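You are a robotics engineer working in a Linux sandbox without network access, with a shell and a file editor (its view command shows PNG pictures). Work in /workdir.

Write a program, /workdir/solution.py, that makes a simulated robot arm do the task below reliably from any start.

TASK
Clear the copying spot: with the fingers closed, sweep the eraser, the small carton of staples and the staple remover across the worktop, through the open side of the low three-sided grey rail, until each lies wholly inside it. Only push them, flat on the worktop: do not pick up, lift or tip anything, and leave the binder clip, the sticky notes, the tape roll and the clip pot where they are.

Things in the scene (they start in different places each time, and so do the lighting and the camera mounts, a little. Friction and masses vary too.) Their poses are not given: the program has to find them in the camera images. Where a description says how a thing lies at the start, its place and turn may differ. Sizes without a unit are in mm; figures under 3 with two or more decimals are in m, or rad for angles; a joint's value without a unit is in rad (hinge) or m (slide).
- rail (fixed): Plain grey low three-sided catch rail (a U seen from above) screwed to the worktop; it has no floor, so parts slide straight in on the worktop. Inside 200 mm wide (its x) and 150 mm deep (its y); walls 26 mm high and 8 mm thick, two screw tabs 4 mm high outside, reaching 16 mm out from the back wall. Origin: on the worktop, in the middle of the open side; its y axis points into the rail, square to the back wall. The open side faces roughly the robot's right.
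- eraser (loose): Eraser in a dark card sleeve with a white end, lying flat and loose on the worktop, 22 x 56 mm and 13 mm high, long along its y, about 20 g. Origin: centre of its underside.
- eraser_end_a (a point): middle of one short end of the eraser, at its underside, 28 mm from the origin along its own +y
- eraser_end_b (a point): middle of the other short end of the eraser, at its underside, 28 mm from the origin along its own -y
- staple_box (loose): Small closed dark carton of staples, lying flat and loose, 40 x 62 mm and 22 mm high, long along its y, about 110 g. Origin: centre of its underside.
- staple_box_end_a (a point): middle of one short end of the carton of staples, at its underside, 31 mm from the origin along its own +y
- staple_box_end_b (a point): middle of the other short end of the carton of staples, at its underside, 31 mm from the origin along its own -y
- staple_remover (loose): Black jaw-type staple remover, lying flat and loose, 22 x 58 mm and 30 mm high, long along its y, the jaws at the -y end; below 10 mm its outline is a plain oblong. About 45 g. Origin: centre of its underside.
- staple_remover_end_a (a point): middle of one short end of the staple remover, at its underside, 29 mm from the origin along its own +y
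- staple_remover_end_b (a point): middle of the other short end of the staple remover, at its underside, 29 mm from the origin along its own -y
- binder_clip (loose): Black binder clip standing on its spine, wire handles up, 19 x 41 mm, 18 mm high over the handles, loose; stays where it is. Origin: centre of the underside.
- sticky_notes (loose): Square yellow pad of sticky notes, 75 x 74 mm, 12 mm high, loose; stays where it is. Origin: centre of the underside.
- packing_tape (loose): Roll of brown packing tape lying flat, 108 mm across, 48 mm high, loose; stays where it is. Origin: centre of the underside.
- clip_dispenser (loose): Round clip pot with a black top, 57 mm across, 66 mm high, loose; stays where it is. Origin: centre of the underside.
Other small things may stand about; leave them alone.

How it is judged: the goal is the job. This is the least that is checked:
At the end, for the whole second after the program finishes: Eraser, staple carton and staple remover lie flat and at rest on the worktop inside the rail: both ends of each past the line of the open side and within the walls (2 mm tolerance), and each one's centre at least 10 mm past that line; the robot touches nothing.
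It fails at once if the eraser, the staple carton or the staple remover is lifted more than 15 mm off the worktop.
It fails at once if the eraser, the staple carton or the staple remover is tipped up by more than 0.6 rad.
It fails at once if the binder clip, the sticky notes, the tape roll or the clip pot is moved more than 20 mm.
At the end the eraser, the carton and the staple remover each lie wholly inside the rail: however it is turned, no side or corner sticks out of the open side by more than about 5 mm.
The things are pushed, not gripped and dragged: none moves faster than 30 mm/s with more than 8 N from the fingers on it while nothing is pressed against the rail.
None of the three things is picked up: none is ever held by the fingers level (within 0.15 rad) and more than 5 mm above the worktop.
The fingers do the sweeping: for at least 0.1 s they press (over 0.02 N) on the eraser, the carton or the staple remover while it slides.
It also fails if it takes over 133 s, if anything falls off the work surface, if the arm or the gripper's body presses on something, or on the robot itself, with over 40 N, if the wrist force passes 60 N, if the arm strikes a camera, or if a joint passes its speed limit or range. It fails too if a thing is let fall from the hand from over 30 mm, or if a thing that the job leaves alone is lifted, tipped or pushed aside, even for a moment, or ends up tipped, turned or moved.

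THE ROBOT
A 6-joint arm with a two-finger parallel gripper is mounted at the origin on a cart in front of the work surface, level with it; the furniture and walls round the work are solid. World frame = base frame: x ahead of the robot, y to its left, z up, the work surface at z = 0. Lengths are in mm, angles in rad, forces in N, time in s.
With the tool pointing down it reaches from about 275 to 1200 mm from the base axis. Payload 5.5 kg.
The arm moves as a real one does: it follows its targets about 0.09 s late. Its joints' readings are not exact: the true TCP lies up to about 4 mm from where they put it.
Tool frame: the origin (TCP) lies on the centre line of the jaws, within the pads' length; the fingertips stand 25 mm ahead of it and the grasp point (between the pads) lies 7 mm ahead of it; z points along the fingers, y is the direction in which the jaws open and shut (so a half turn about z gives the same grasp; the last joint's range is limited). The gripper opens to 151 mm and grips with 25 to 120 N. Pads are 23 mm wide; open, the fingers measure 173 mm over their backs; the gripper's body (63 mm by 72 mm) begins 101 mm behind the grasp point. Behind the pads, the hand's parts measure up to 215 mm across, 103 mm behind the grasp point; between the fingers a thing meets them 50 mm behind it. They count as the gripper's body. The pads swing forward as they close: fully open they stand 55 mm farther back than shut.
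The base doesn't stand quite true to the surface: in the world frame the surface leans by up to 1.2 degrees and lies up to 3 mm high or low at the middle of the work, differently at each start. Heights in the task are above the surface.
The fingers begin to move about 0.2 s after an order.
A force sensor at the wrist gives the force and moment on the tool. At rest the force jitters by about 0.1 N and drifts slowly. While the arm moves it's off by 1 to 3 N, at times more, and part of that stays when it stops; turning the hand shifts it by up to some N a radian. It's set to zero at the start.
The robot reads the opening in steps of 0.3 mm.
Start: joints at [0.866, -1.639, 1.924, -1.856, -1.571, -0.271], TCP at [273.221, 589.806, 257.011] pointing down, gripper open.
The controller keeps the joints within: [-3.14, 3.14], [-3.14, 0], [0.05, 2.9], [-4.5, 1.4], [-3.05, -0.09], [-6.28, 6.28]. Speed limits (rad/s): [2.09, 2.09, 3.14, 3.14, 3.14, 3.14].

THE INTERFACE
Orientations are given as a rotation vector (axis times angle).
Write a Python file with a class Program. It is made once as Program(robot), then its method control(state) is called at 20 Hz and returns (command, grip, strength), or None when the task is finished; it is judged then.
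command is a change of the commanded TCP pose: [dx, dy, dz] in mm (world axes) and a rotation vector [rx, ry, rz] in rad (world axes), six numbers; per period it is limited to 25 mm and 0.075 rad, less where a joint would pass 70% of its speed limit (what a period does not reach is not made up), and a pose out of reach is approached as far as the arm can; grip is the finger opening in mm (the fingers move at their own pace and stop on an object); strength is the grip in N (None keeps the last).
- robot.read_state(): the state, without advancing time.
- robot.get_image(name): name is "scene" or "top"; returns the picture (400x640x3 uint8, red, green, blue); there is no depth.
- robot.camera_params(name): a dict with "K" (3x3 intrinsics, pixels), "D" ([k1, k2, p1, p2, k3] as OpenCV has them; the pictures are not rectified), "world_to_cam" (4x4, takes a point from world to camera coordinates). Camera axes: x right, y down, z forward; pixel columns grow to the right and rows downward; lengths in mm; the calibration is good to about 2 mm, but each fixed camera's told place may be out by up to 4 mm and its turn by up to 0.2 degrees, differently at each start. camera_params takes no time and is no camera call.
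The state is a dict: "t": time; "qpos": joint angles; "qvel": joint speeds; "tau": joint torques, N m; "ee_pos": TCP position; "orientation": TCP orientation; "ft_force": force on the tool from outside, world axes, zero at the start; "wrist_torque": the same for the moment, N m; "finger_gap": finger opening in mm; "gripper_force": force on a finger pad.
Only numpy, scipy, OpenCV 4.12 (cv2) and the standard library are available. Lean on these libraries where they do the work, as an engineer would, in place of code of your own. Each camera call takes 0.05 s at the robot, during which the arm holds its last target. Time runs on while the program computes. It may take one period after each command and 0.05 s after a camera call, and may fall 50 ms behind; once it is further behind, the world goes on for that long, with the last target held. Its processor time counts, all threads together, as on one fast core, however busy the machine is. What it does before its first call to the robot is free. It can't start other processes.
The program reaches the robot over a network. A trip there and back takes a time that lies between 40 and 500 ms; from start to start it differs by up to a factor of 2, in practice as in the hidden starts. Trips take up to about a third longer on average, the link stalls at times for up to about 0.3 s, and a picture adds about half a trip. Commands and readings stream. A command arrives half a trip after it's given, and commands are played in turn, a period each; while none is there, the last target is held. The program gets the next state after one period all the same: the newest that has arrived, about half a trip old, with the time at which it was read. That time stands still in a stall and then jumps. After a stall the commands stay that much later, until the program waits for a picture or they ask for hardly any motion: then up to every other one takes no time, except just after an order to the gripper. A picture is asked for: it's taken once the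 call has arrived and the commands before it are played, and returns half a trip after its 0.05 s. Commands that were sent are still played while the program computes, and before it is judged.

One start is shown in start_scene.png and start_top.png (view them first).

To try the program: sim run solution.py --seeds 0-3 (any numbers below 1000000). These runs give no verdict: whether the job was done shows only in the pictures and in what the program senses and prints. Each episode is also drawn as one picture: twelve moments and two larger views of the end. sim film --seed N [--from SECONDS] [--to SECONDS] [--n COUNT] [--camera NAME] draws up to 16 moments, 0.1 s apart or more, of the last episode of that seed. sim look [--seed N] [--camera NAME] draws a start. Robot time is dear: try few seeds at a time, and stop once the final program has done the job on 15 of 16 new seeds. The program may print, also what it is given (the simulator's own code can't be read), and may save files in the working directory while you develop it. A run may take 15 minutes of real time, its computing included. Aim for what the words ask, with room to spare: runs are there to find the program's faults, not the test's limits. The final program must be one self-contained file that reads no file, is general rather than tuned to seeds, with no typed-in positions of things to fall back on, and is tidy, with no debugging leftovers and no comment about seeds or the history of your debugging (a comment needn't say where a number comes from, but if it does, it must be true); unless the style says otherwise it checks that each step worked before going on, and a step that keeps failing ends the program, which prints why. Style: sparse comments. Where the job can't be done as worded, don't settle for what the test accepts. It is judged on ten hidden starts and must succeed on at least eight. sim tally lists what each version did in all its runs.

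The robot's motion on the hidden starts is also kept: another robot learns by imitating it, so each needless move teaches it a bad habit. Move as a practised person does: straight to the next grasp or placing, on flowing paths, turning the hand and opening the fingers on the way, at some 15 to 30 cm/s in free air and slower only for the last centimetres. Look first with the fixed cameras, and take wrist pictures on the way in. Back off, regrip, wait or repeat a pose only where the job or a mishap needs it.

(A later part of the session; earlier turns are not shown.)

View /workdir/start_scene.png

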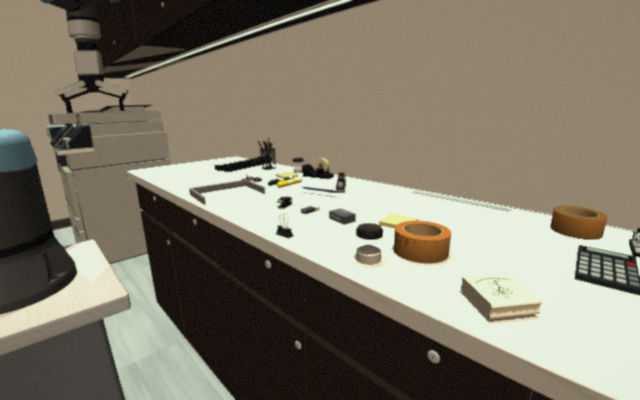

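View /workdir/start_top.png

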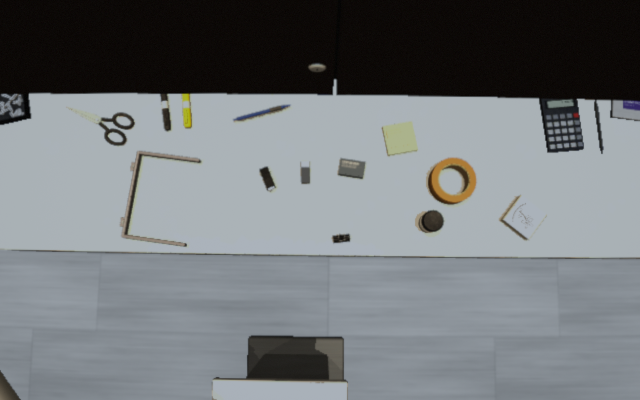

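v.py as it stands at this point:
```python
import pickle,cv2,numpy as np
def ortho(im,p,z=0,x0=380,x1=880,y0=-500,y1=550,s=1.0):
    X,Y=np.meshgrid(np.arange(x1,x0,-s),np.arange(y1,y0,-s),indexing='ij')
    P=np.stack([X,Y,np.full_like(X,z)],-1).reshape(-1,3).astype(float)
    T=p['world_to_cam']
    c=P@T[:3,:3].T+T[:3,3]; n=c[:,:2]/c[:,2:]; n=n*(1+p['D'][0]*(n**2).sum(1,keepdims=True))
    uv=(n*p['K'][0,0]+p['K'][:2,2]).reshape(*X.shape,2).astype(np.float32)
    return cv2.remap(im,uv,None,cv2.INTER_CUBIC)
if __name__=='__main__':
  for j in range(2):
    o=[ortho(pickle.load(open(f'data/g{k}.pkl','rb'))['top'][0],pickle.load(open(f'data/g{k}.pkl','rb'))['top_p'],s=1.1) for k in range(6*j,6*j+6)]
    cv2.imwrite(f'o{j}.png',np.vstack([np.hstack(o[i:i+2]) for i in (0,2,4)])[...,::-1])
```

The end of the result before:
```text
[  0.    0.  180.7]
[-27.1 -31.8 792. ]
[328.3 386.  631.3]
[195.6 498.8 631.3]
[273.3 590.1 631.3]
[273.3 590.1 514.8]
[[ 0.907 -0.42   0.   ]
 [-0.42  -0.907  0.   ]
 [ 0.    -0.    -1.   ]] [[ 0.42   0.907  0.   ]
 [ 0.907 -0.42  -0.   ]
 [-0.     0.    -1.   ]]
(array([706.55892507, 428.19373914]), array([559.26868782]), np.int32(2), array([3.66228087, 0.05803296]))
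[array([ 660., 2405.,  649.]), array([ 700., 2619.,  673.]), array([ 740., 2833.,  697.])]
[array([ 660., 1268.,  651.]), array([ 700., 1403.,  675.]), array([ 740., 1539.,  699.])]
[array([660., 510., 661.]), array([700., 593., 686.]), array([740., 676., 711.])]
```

```bash
cd /workdir; cat > v3.py <<'E'
import pickle,cv2,numpy as np
o=[]
for k in (6,10):
    d=pickle.load(open(f'data/g{k}.pkl','rb'));p=d['scene_p']
    a=np.mean(d['scene'],0);a=np.clip(a*3,0,255).astype(np.uint8)
    a=cv2.resize(a[:120,:400],None,fx=4,fy=4,interpolation=cv2.INTER_CUBIC)
    T=p['world_to_cam']
    for (x,z),c in(((706,450),(255,0,0)),((685,500),(0,255,0)),((668,550),(0,0,255)),((637,640),(255,255,0))):
        P=np.array([[x,y,z] for y in np.arange(-100,2000,100)],float)
        uv=cv2.projectPoints(P,cv2.Rodrigues(T[:3,:3])[0],T[:3,3],p['K'],p['D'])[0][:,0]
        for u in uv:cv2.circle(a,tuple(((u+.5)*4).astype(int)),2,c,-1)
    o.append(a)
cv2.imwrite('o0.png',np.vstack(o)[...,::-1])
E
python3 v3.py
```

View /workdir/o0.png

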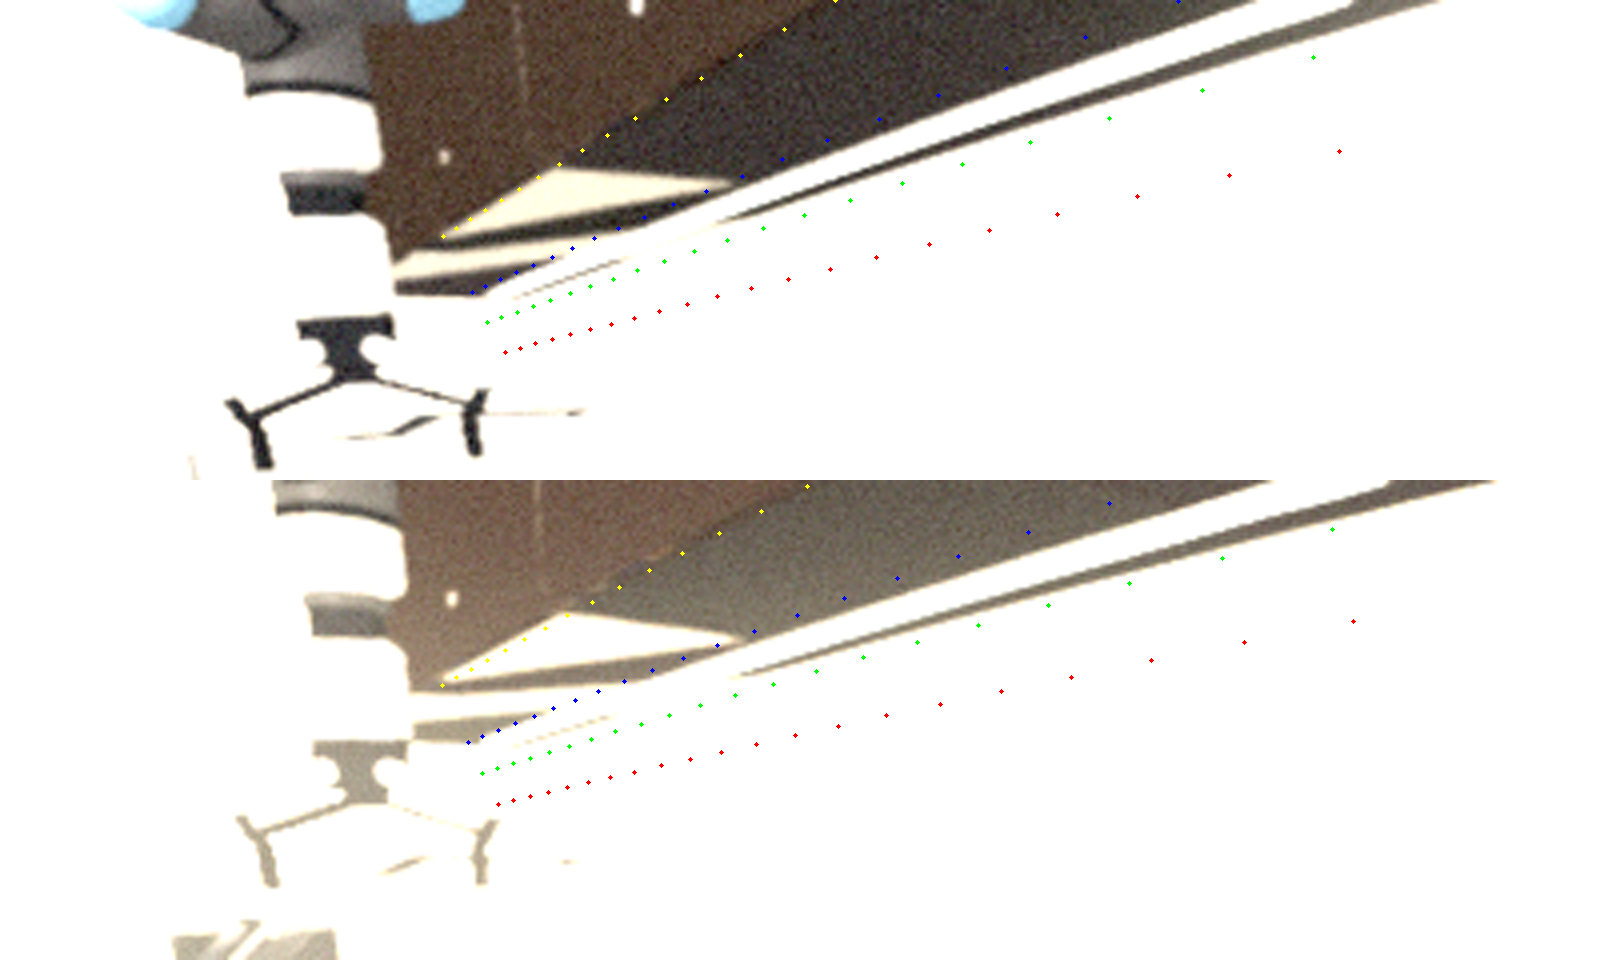

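```bash
cd /workdir; cat > exp1.py <<'E'
import numpy as np, cv2, pickle
from scipy.spatial.transform import Rotation as R
def rot(yaw): return R.from_euler('z',yaw)*R.from_euler('x',np.pi)
class Program:
    def __init__(s, robot):
        s.r=robot; s.g=s.run(); s.log=[]; s.im={}
    def control(s, st):
        s.st=st
        c=next(s.g,None)
        s.log.append(np.r_[st['t'],st['ee_pos'],st['ft_force'],st['finger_gap'],s.p,st['wrist_torque']])
        if c is None:
            pickle.dump((s.log,s.im,{n:s.r.camera_params(n) for n in('top','scene')}),open('e1.pkl','wb'));return None
        return c,0,60
    def move(s,p,yaw,v=250):
        p=np.array(p,float);n=int(max(np.linalg.norm(p-s.p)/v*1.5,abs(yaw-s.yaw)*1.3,.3)*20)
        u=np.diff((lambda t:3*t*t-2*t**3)(np.linspace(0,1,n+1)));d=np.r_[p-s.p,0,0,yaw-s.yaw]
        for k in u:
            s.p=s.p+d[:3]*k; yield d*k
        s.yaw=yaw
    def pic(s,name):
        for _ in range(5): yield np.zeros(6)
        s.im[name]=(s.r.get_image('top'),s.r.get_image('scene'),s.r.read_state())
        print(name,s.p,s.im[name][2]['ee_pos'],s.im[name][2]['finger_gap'])
    def run(s):
        s.p=s.st['ee_pos'].copy();m=R.from_rotvec(s.st['orientation']).as_matrix();s.yaw=np.arctan2(m[1,0],m[0,0])
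        yield from s.pic('s')
        yield from s.move((480,100,220),.8)
        yield from s.move((480,-200,220),.8)
        yield from s.move((260,-500,250),.8);yield from s.pic('a')
        yield from s.move((260,-500,250),.8-np.pi/2);yield from s.pic('b')
        yield from s.move((500,-200,150),0)
        yield from s.move((600,-100,130),np.pi/2);yield from s.pic('c')
        yield from s.move((600,130,110),np.pi/2)
        yield from s.move((560,130,42),np.pi/2);yield from s.pic('d')
        f0=s.st['ft_force'][2]
        while s.st['ft_force'][2]-f0<8 and s.p[2]>12:
            s.p=s.p+[0,0,-.15];yield np.array([0,0,-.15,0,0,0])
        for _ in range(15): yield np.zeros(6)
        yield from s.move(s.p+[0,0,6],np.pi/2);yield from s.pic('e')
        yield from s.move((600,220,s.p[2]+5),np.pi/2);yield from s.pic('f')
        yield from s.move((600,220,110),np.pi/2);yield from s.pic('g')
        yield from s.move((700,-20,110),np.pi/2);yield from s.pic('h')
E
sim run exp1.py --seeds 0; cat > v4.py <<'E'
import pickle,cv2,numpy as np
log,im,P=pickle.load(open('e1.pkl','rb'));L=np.array(log)
np.set_printoptions(suppress=True,precision=2,linewidth=150)
i=np.argmax(L[:,6]);print(L[i-30:i+25,[0,3,10,4,5,6]])
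print(L[:45:3,[0,1,8,7]])
cv2.imwrite('o0.png',cv2.resize(np.hstack([im[k][1][:260,180:460] for k in'ab']),None,fx=3.4,fy=3.4,interpolation=cv2.INTER_CUBIC)[...,::-1])
o=[cv2.resize(im[k][0][40:340,60:460],None,fx=1.6,fy=1.6,interpolation=cv2.INTER_CUBIC) for k in 'cdefgh']
cv2.imwrite('o1.png',np.vstack([np.hstack(o[:3]),np.hstack(o[3:])])[...,::-1])
E
python3 v4.py
```

View /workdir/o0.png

View /workdir/o1.png

```text
seed 0: stopped at 27.74 s: the force at the wrist passed 60 N (27.74 s)
  peaks (forces smoothed over 0.04 s; joint_speed as a share of its limit): {'wrist_N': 60.28, 'joint_speed': 0.37}
  printed:
    s [273.21936324 589.80010022 257.00555852] [273.22127432 589.81129006 257.00909267] 0.0
    a [ 260. -500.  250.] [ 260.00150433 -499.99401283  250.00179341] -0.0
    b [ 260. -500.  250.] [ 260.00388592 -499.98648355  249.98939532] 0.0
    c [ 600. -100.  130.] [ 600.00343469 -100.00321065  130.00648216] -0.0
    d [560. 130.  42.] [560.00045385 130.01033263  42.0035467 ] -0.0
seed 0 drawn, picture: /workdir/pics/film_13_0.png
1 run
Traceback (most recent call last):
  File "/workdir/v4.py", line 2, in <module>
    log,im,P=pickle.load(open('e1.pkl','rb'));L=np.array(log)
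                         ~~~~^^^^^^^^^^^^^^^
FileNotFoundError: [Errno 2] No such file or directory: 'e1.pkl'
```

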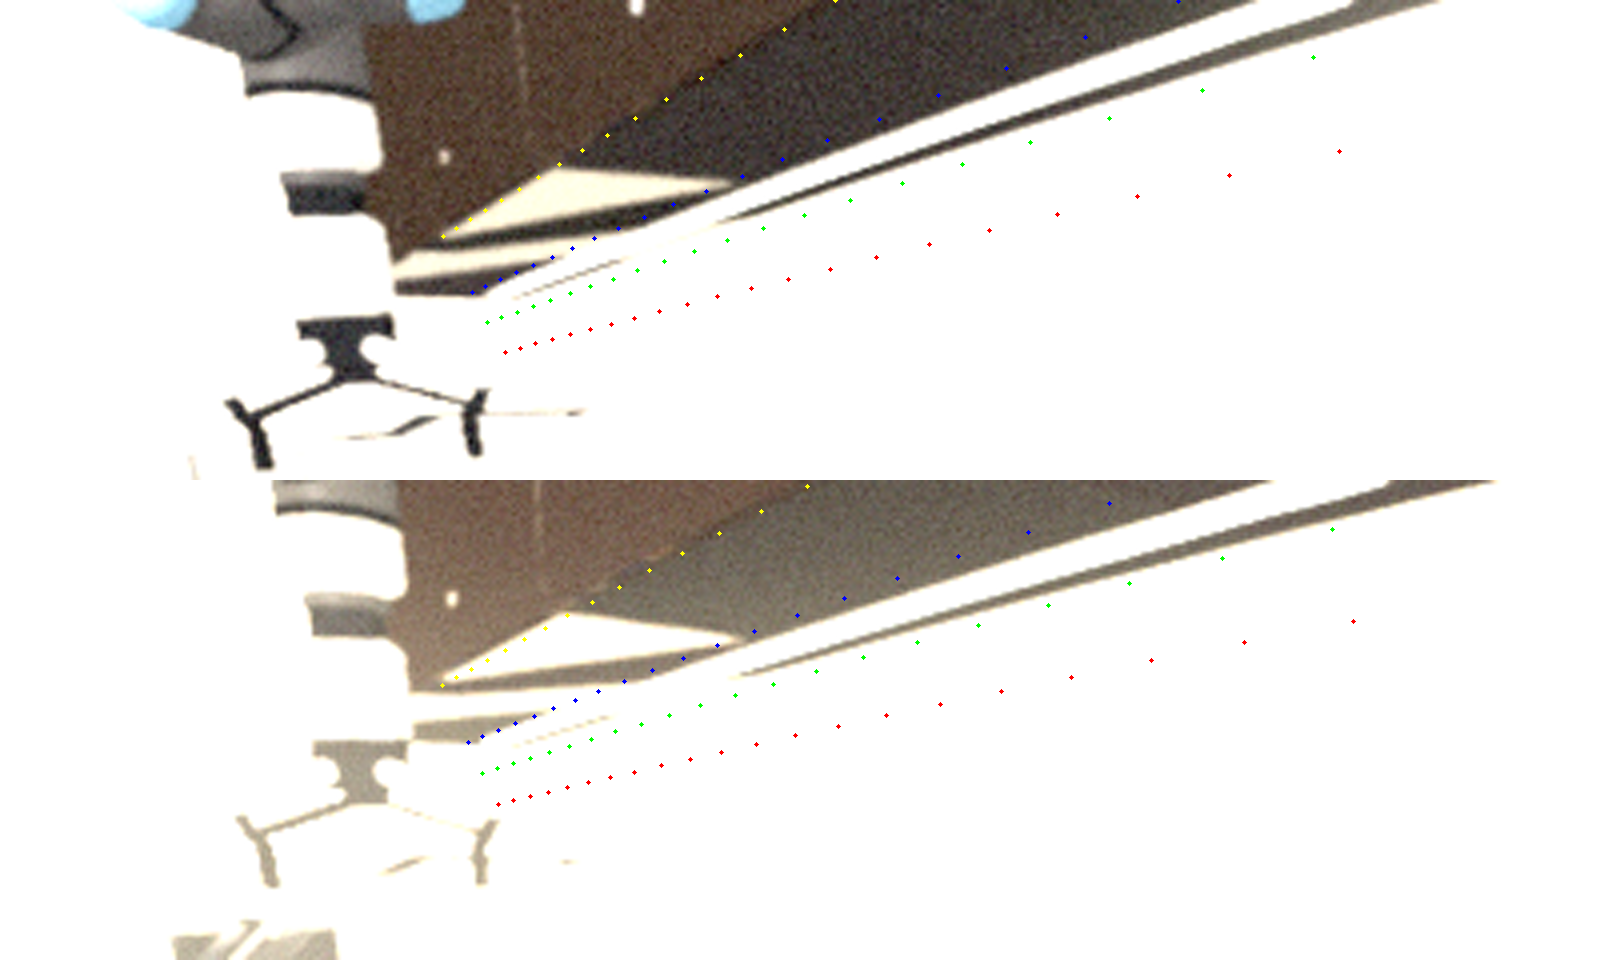

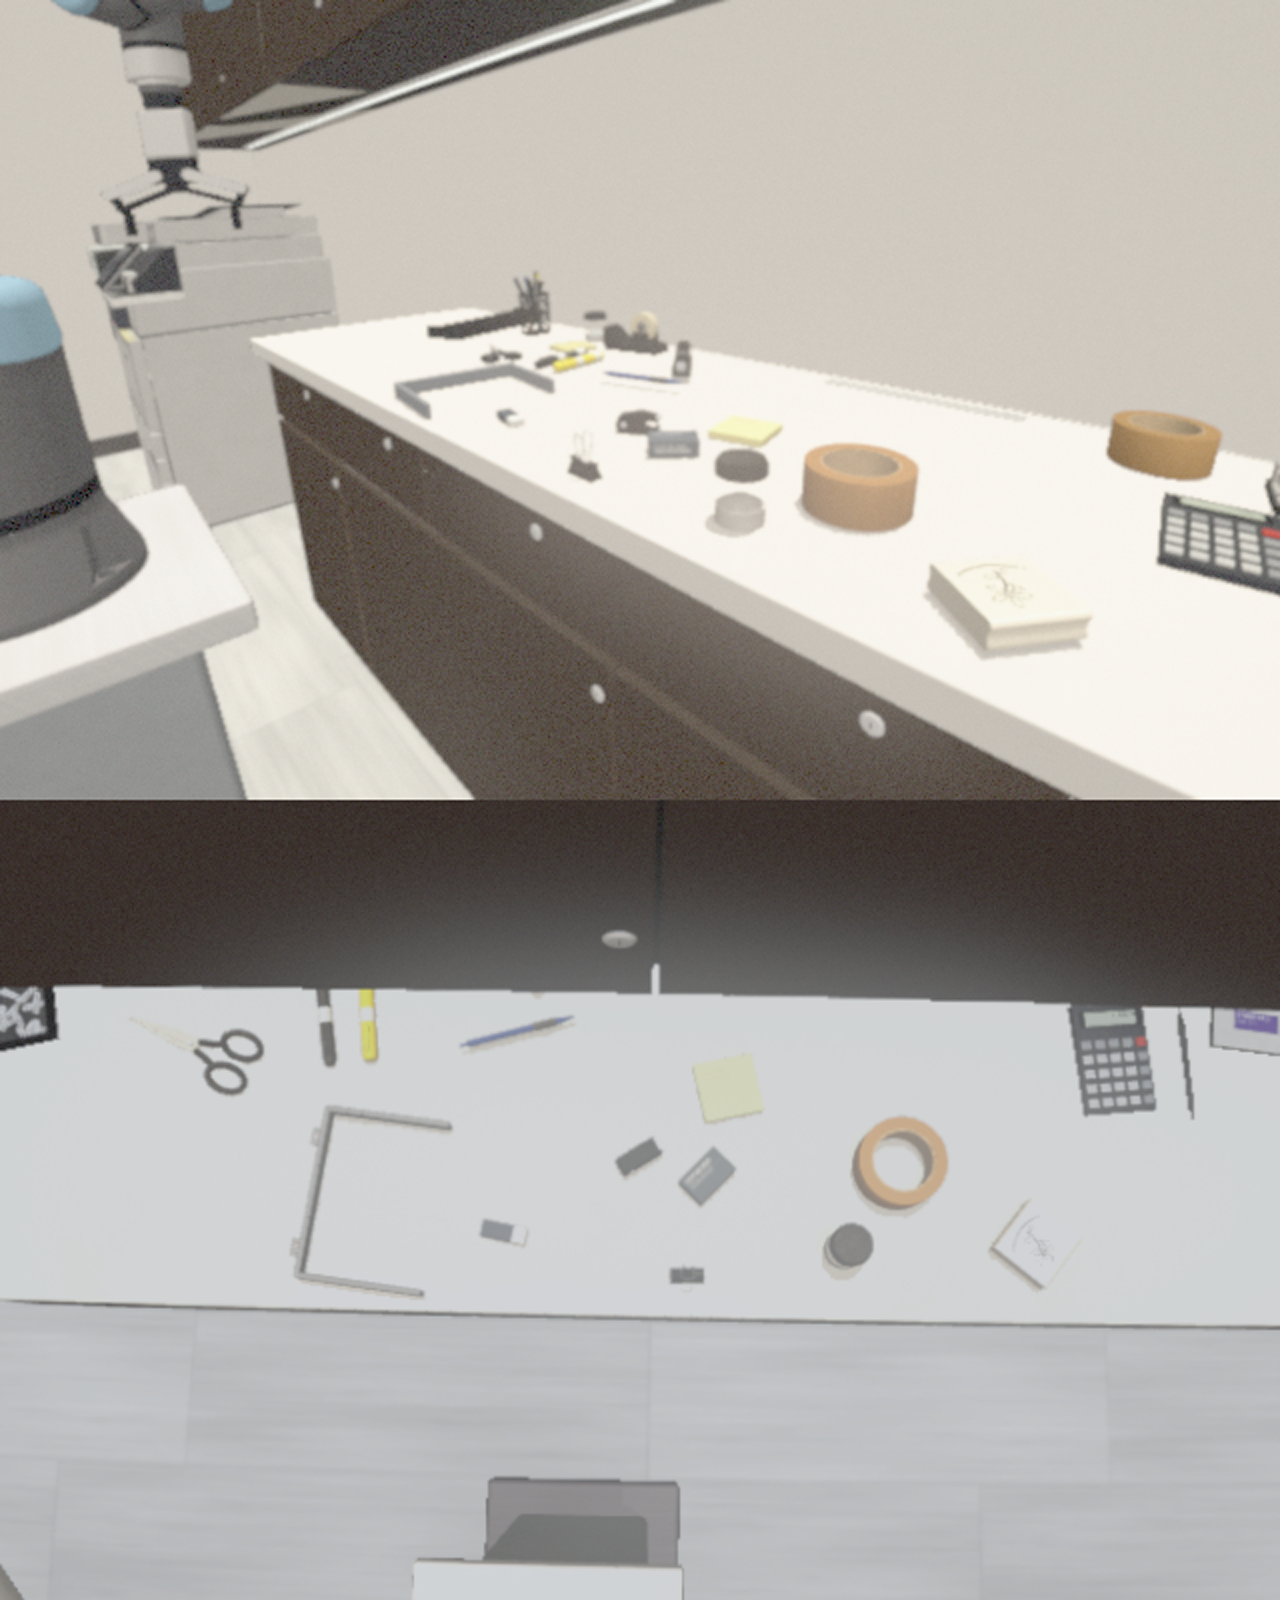

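```bash
cd /workdir; python3 - <<'E'
s=open('exp1.py').read()
s=s.replace("if c is None:\n","if len(s.log)%5==0: pickle.dump(s.log,open('e1l.pkl','wb'))\n        if c is None:\n")
s=s.replace("        print(name,","        pickle.dump((s.log,s.im,{n:s.r.camera_params(n) for n in('top','scene')}),open('e1.pkl','wb'))\n        print(name,")
s=s.replace("(560,130,42)","(560,130,34)").replace("-.15","-.04").replace("f0<8","f0<3").replace("        f0=s.st","        for _ in range(10): yield np.zeros(6)\n        f0=s.st")
open('exp1.py','w').write(s)
E
sim run exp1.py --seeds 0; python3 v4.py
```

```text
seed 0: ran (38.25 s)
  peaks (forces smoothed over 0.04 s; joint_speed as a share of its limit): {'wrist_N': 16.23, 'joint_speed': 0.37}
  printed:
    s [273.21936324 589.80010022 257.00555852] [273.22127432 589.81129006 257.00909267] 0.0
    a [ 260. -500.  250.] [ 260.00150433 -499.99401283  250.00179341] -0.0
    b [ 260. -500.  250.] [ 260.00388592 -499.98648355  249.98939532] 0.0
    c [ 600. -100.  130.] [ 600.00343469 -100.00321065  130.00648216] -0.0
    d [560. 130.  34.] [559.99517638 130.01174379  34.00183516] 0.0
    e [560.   130.    37.88] [560.003559   130.00452392  37.88467234] 0.0
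    f [600.   220.    42.88] [599.99807009 220.00775281  42.88037008] -0.0
    g [600. 220. 110.] [600.00919823 220.00091961 110.01092481] 0.0
    h [700. -20. 110.] [699.99425662 -19.98879988 109.99903621] 0.0
seed 0 drawn, picture: /workdir/pics/film_14_0.png
1 run
[[25.76 32.89 32.44 -2.14  0.18  0.23]
 [25.79 32.86 32.4  -2.19  0.11  0.19]
 [25.84 32.82 32.36 -2.22  0.11  0.23]
 [25.92 32.76 32.32 -2.16  0.15  0.13]
 [25.97 32.73 32.28 -2.23  0.07  0.28]
 [25.99 32.71 32.24 -2.23  0.05  0.24]
 [26.04 32.66 32.2  -2.2   0.05  0.36]
 [26.09 32.62 32.16 -2.18  0.02  0.27]
 [26.14 32.59 32.12 -2.1   0.04  0.17]
 [26.18 32.56 32.08 -2.15  0.07  0.24]
 [26.23 32.52 32.04 -2.16  0.08  0.25]
 [26.27 32.48 32.   -2.26 -0.02  0.22]
 [26.38 32.41 31.96 -2.15 -0.    0.43]
 [26.43 32.38 31.92 -2.66 -0.06  1.36]
 [26.48 32.37 31.88 -3.26 -0.07  2.53]
 [26.52 32.35 31.88 -3.73  0.03  3.53]
 [26.57 32.35 31.88 -4.24 -0.09  4.63]
 [26.62 32.34 31.88 -4.81 -0.07  5.71]
 [26.67 32.33 31.88 -5.34 -0.08  6.88]
 [26.69 32.32 31.88 -5.62 -0.07  7.31]
 [26.73 32.32 31.88 -5.84 -0.13  7.72]
 [26.78 32.31 31.88 -6.28 -0.23  8.82]
 [26.79 32.31 31.88 -6.48 -0.13  8.89]
 [26.84 32.3  31.88 -7.46 -0.2  11.15]
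 [26.92 32.29 31.88 -8.56 -0.2  13.21]
 [26.92 32.29 31.88 -8.56 -0.2  13.21]
 [26.92 32.29 31.88 -8.56 -0.2  13.21]
 [26.92 32.29 31.88 -8.56 -0.2  13.21]
 [27.16 32.28 31.88 -9.39 -0.26 14.58]
 [27.22 32.28 31.88 -9.38 -0.26 14.59]
 [27.27 32.27 32.32 -9.38 -0.19 14.63]
 [27.31 32.27 33.44 -9.39 -0.27 14.57]
 [27.36 32.28 34.88 -9.38 -0.24 14.57]
 [27.43 32.28 36.32 -9.32 -0.19 14.57]
 [27.48 32.28 37.44 -9.41 -0.17 14.57]
 [27.5  32.27 37.88 -9.31 -0.2  14.54]
 [27.5  32.27 37.88 -9.31 -0.2  14.54]
 [27.54 32.28 37.88 -9.31 -0.26 14.59]
 [27.59 32.27 37.88 -9.32 -0.22 14.6 ]
 [27.72 32.28 37.88 -9.26 -0.22 14.38]
 [27.77 32.34 37.88 -5.59 -0.11  5.85]
 [27.8  32.43 38.   -2.65 -0.06  0.02]
 [29.22 37.89 38.32 -2.04  0.08 -0.18]
 [29.32 37.88 38.79 -2.09  0.1   0.01]
 [29.38 37.89 39.38 -2.13  0.07 -0.05]
 [29.43 37.88 40.04 -2.12  0.12 -0.02]
 [29.43 37.89 40.72 -2.13  0.04  0.  ]
 [29.48 37.89 41.38 -2.06  0.07  0.03]
 [29.57 37.88 41.97 -2.12  0.   -0.05]
 [29.62 37.88 42.44 -2.18  0.08 -0.03]
 [29.66 37.89 42.76 -2.35 -0.73 -0.08]
 [29.71 37.9  42.88 -2.05  0.22 -0.34]
 [29.75 37.97 42.88 -3.16 -1.45  0.03]
 [29.8  38.15 42.88 -3.2  -1.63 -0.31]
 [29.88 38.87 42.88 -2.57 -1.16 -0.61]]
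[[  0.   273.22 273.22 150.88]
 [  0.   273.22 273.22 150.88]
 [  1.48 273.22 273.83   0.  ]
 [  1.62 273.21 276.92   0.  ]
 [  1.74 273.22 282.38   0.  ]
 [  1.93 273.32 289.93  -0.  ]
 [  2.08 274.98 299.32   0.  ]
 [  2.19 277.55 310.26  -0.  ]
 [  2.37 284.41 322.51  -0.  ]
 [  2.54 292.3  335.78   0.  ]
 [  2.64 296.33 349.81  -0.  ]
 [  2.82 308.49 364.33  -0.  ]
 [  2.97 320.54 379.07   0.  ]
 [  3.13 335.2  393.77  -0.  ]
 [  3.24 345.24 408.16   0.  ]]
```

View /workdir/o0.png

View /workdir/o1.png

View /workdir/pics/film_14_0.png

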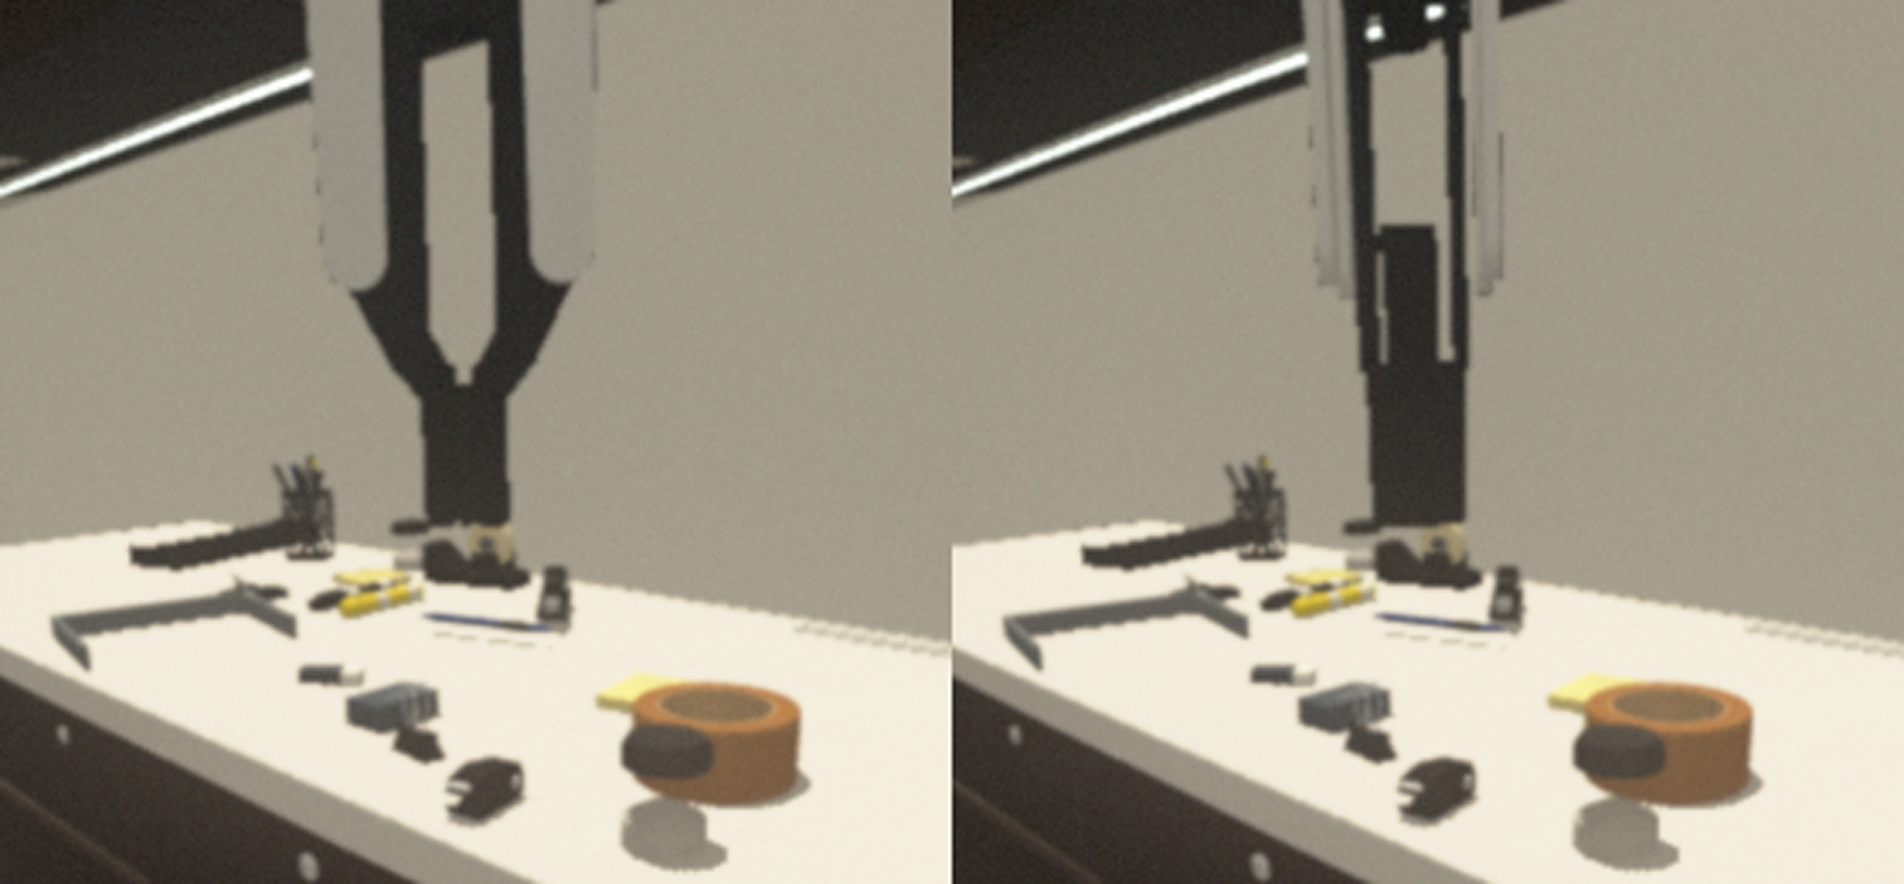

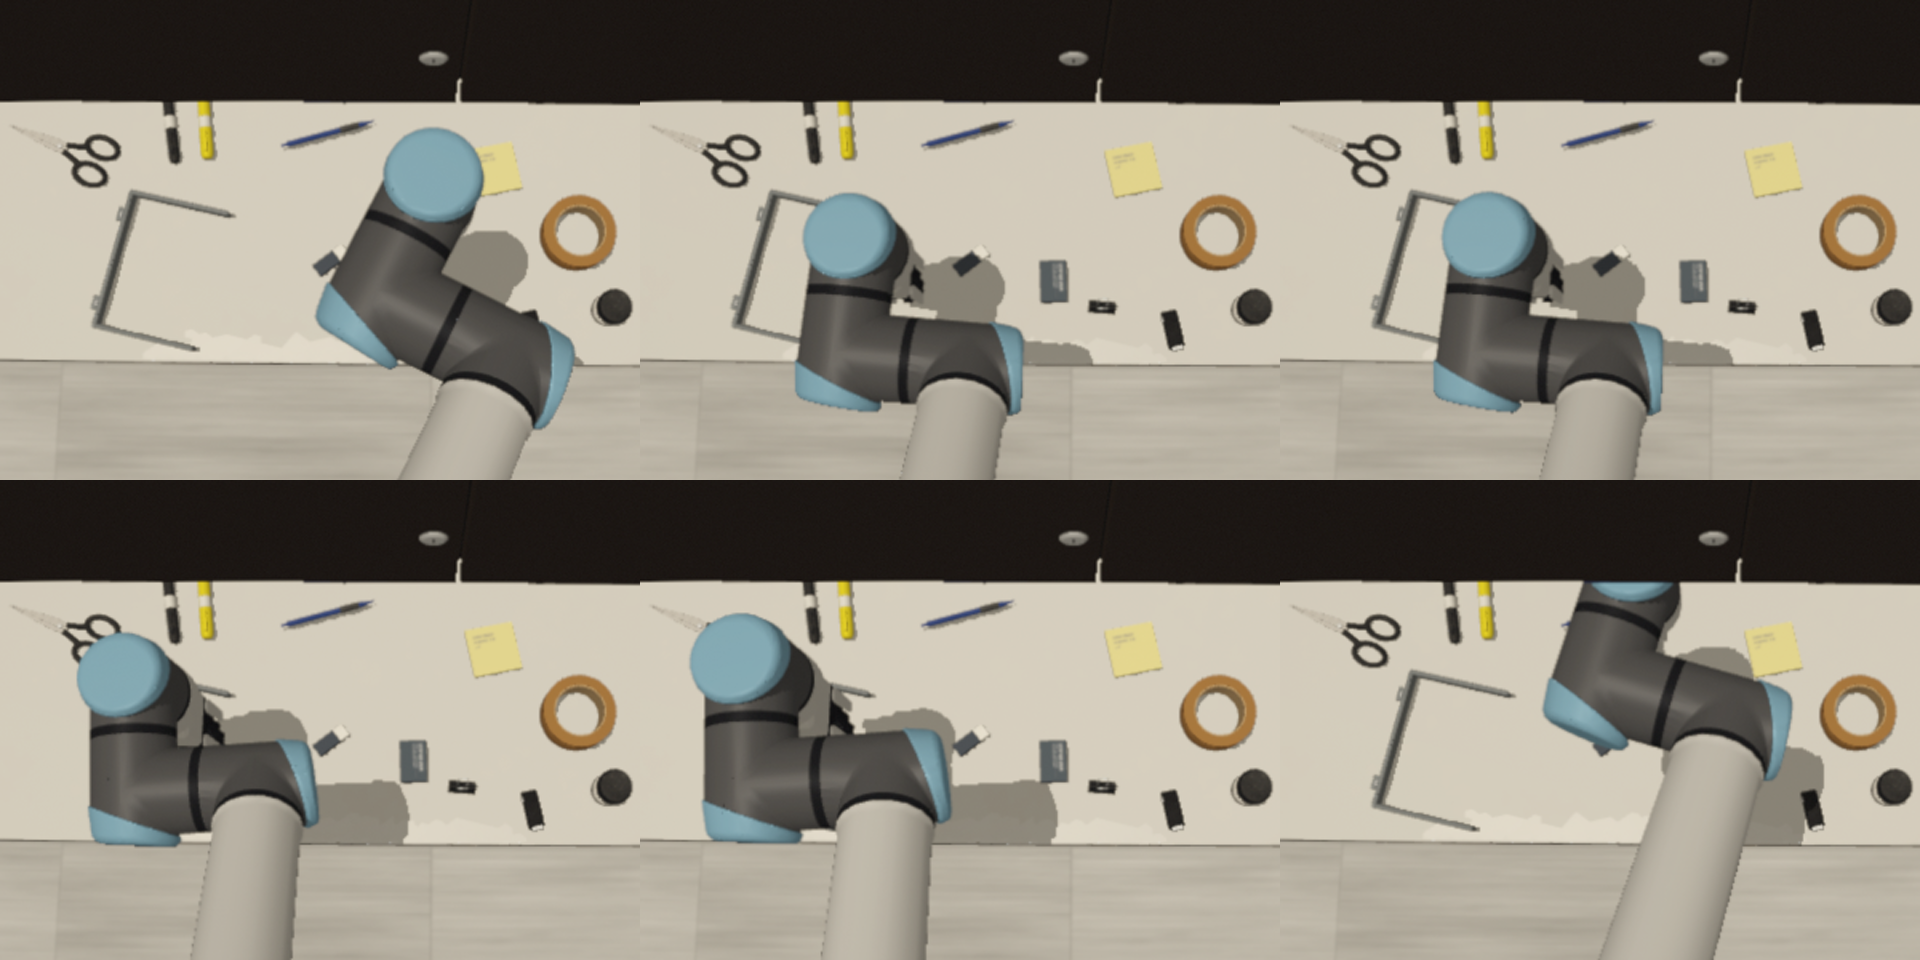

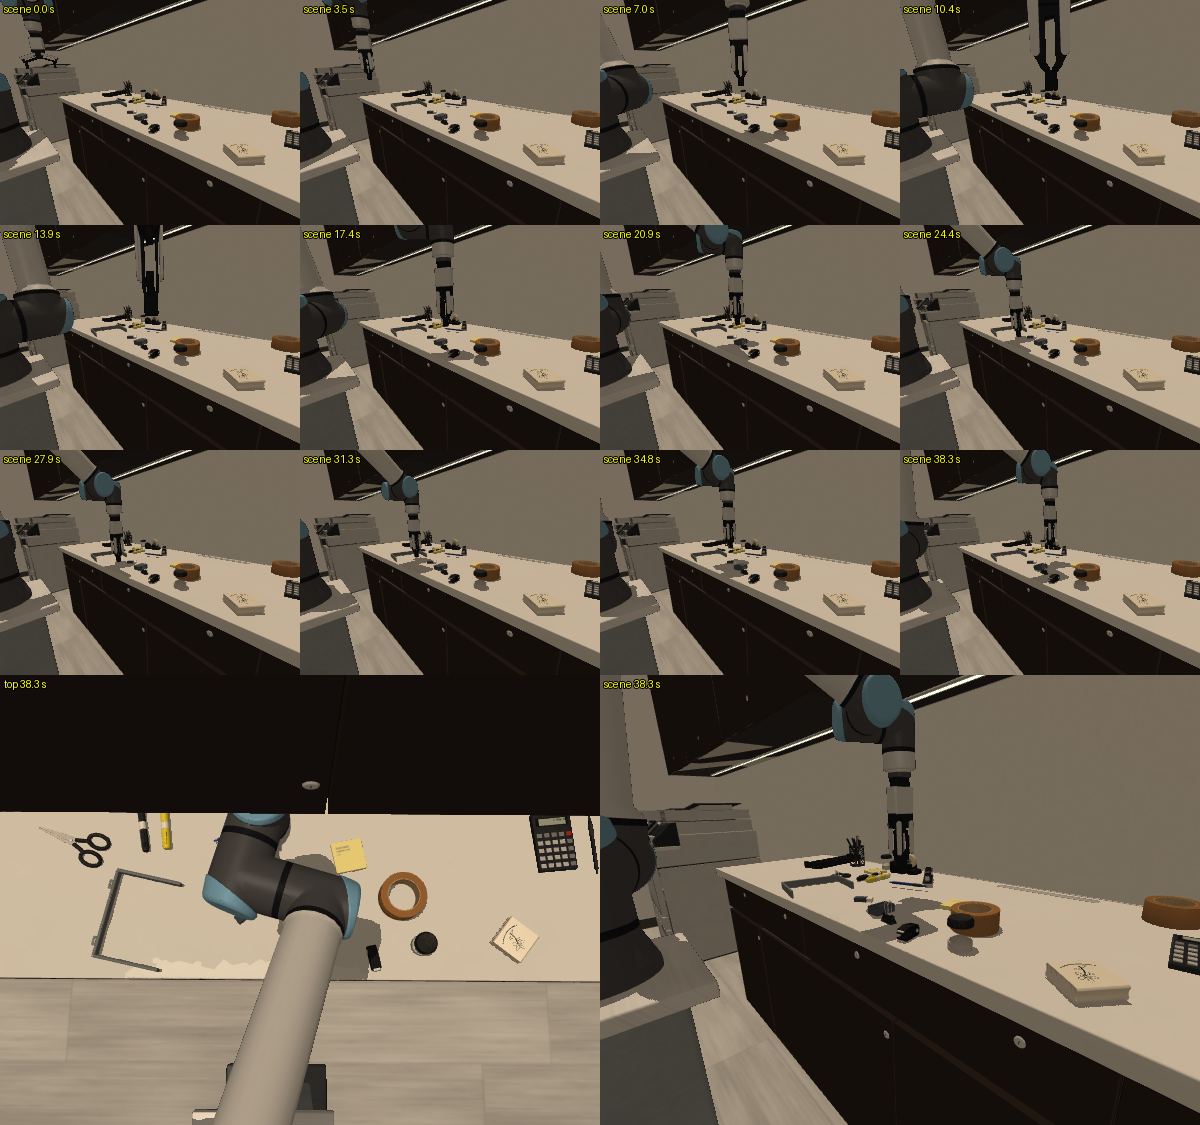

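```bash
cd /workdir; cat > v5.py <<'E'
import pickle,cv2,numpy as np
from v import ortho
rows=[]
for k in range(12):
    d=pickle.load(open(f'data/g{k}.pkl','rb'))
    o=ortho(d['top'][0],d['top_p'],z=15,x0=450,x1=760,y0=-330,y1=200)
    g=o.astype(np.float32).mean(2);bg=np.median(g)
    n,l,s,c=cv2.connectedComponentsWithStats((g<.55*bg).astype(np.uint8))
    r=[]
    for i in range(1,n):
        if s[i,4]<400:continue
        rc=cv2.minAreaRect(np.argwhere(l==i)[:,::-1].astype(np.float32));(w,h)=rc[1]
        if max(w,h)>80 or min(w,h)<16 or (min(w,h)>50):continue
        M=cv2.getRotationMatrix2D(rc[0],rc[2]+(90 if h>w else 0),3);M[:,2]+=np.array([135,105])-rc[0]
        r.append((w*h,cv2.warpAffine(o,M,(270,210),flags=cv2.INTER_CUBIC)));print(k,round(max(w,h)),round(min(w,h)),(np.median(o[l==i],0)/np.median(o.reshape(-1,3),0)).round(2))
    r=[x[1] for x in sorted(r,key=lambda x:-x[0])][:4];r+=[r[0]*0]*(4-len(r));rows.append(np.hstack(r))
cv2.imwrite('o0.png',np.hstack([np.vstack(rows[:6]),np.vstack(rows[6:])])[...,::-1])
E
python3 v5.py
```

View /workdir/o0.png

```text
0 55 27 [0.16 0.15 0.15]
0 63 41 [0.38 0.42 0.46]
0 36 21 [0.33 0.35 0.4 ]
0 42 18 [0.23 0.23 0.22]
1 36 22 [0.35 0.38 0.43]
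1 62 40 [0.4  0.44 0.49]
1 40 17 [0.26 0.26 0.25]
1 56 25 [0.17 0.17 0.17]
2 37 22 [0.32 0.35 0.41]
2 78 18 [0.68 0.5  0.27]
2 57 27 [0.18 0.17 0.17]
2 61 42 [0.38 0.41 0.46]
2 42 18 [0.24 0.24 0.24]
3 35 20 [0.35 0.37 0.43]
3 61 39 [0.4  0.44 0.49]
3 54 23 [0.18 0.18 0.18]
3 39 17 [0.25 0.24 0.25]
4 59 41 [0.47 0.48 0.49]
4 56 24 [0.2  0.18 0.17]
4 77 19 [0.48 0.35 0.19]
4 35 19 [0.41 0.41 0.43]
4 40 18 [0.27 0.26 0.24]
5 56 22 [0.21 0.18 0.17]
5 35 19 [0.41 0.4  0.43]
5 62 36 [0.48 0.47 0.49]
5 41 18 [0.27 0.24 0.23]
6 55 24 [0.39 0.39 0.38]
6 61 37 [0.53 0.55 0.56]
6 35 19 [0.48 0.49 0.51]
6 38 17 [0.41 0.41 0.4 ]
7 36 20 [0.42 0.4  0.41]
7 55 25 [0.19 0.16 0.15]
7 73 17 [0.49 0.32 0.17]
7 61 40 [0.48 0.47 0.49]
7 41 18 [0.29 0.26 0.25]
8 63 40 [0.39 0.41 0.46]
8 38 21 [0.34 0.35 0.4 ]
8 49 27 [0.24 0.22 0.21]
8 41 18 [0.23 0.21 0.21]
8 55 23 [0.16 0.14 0.14]
9 57 24 [0.18 0.16 0.15]
9 63 38 [0.43 0.44 0.48]
9 39 19 [0.37 0.38 0.42]
9 40 18 [0.25 0.24 0.24]
10 55 23 [0.38 0.37 0.36]
10 59 40 [0.48 0.51 0.54]
10 35 19 [0.46 0.48 0.5 ]
10 41 17 [0.4  0.39 0.38]
11 37 20 [0.33 0.36 0.41]
11 55 24 [0.16 0.15 0.16]
11 62 41 [0.38 0.41 0.47]
11 41 19 [0.23 0.23 0.23]
```

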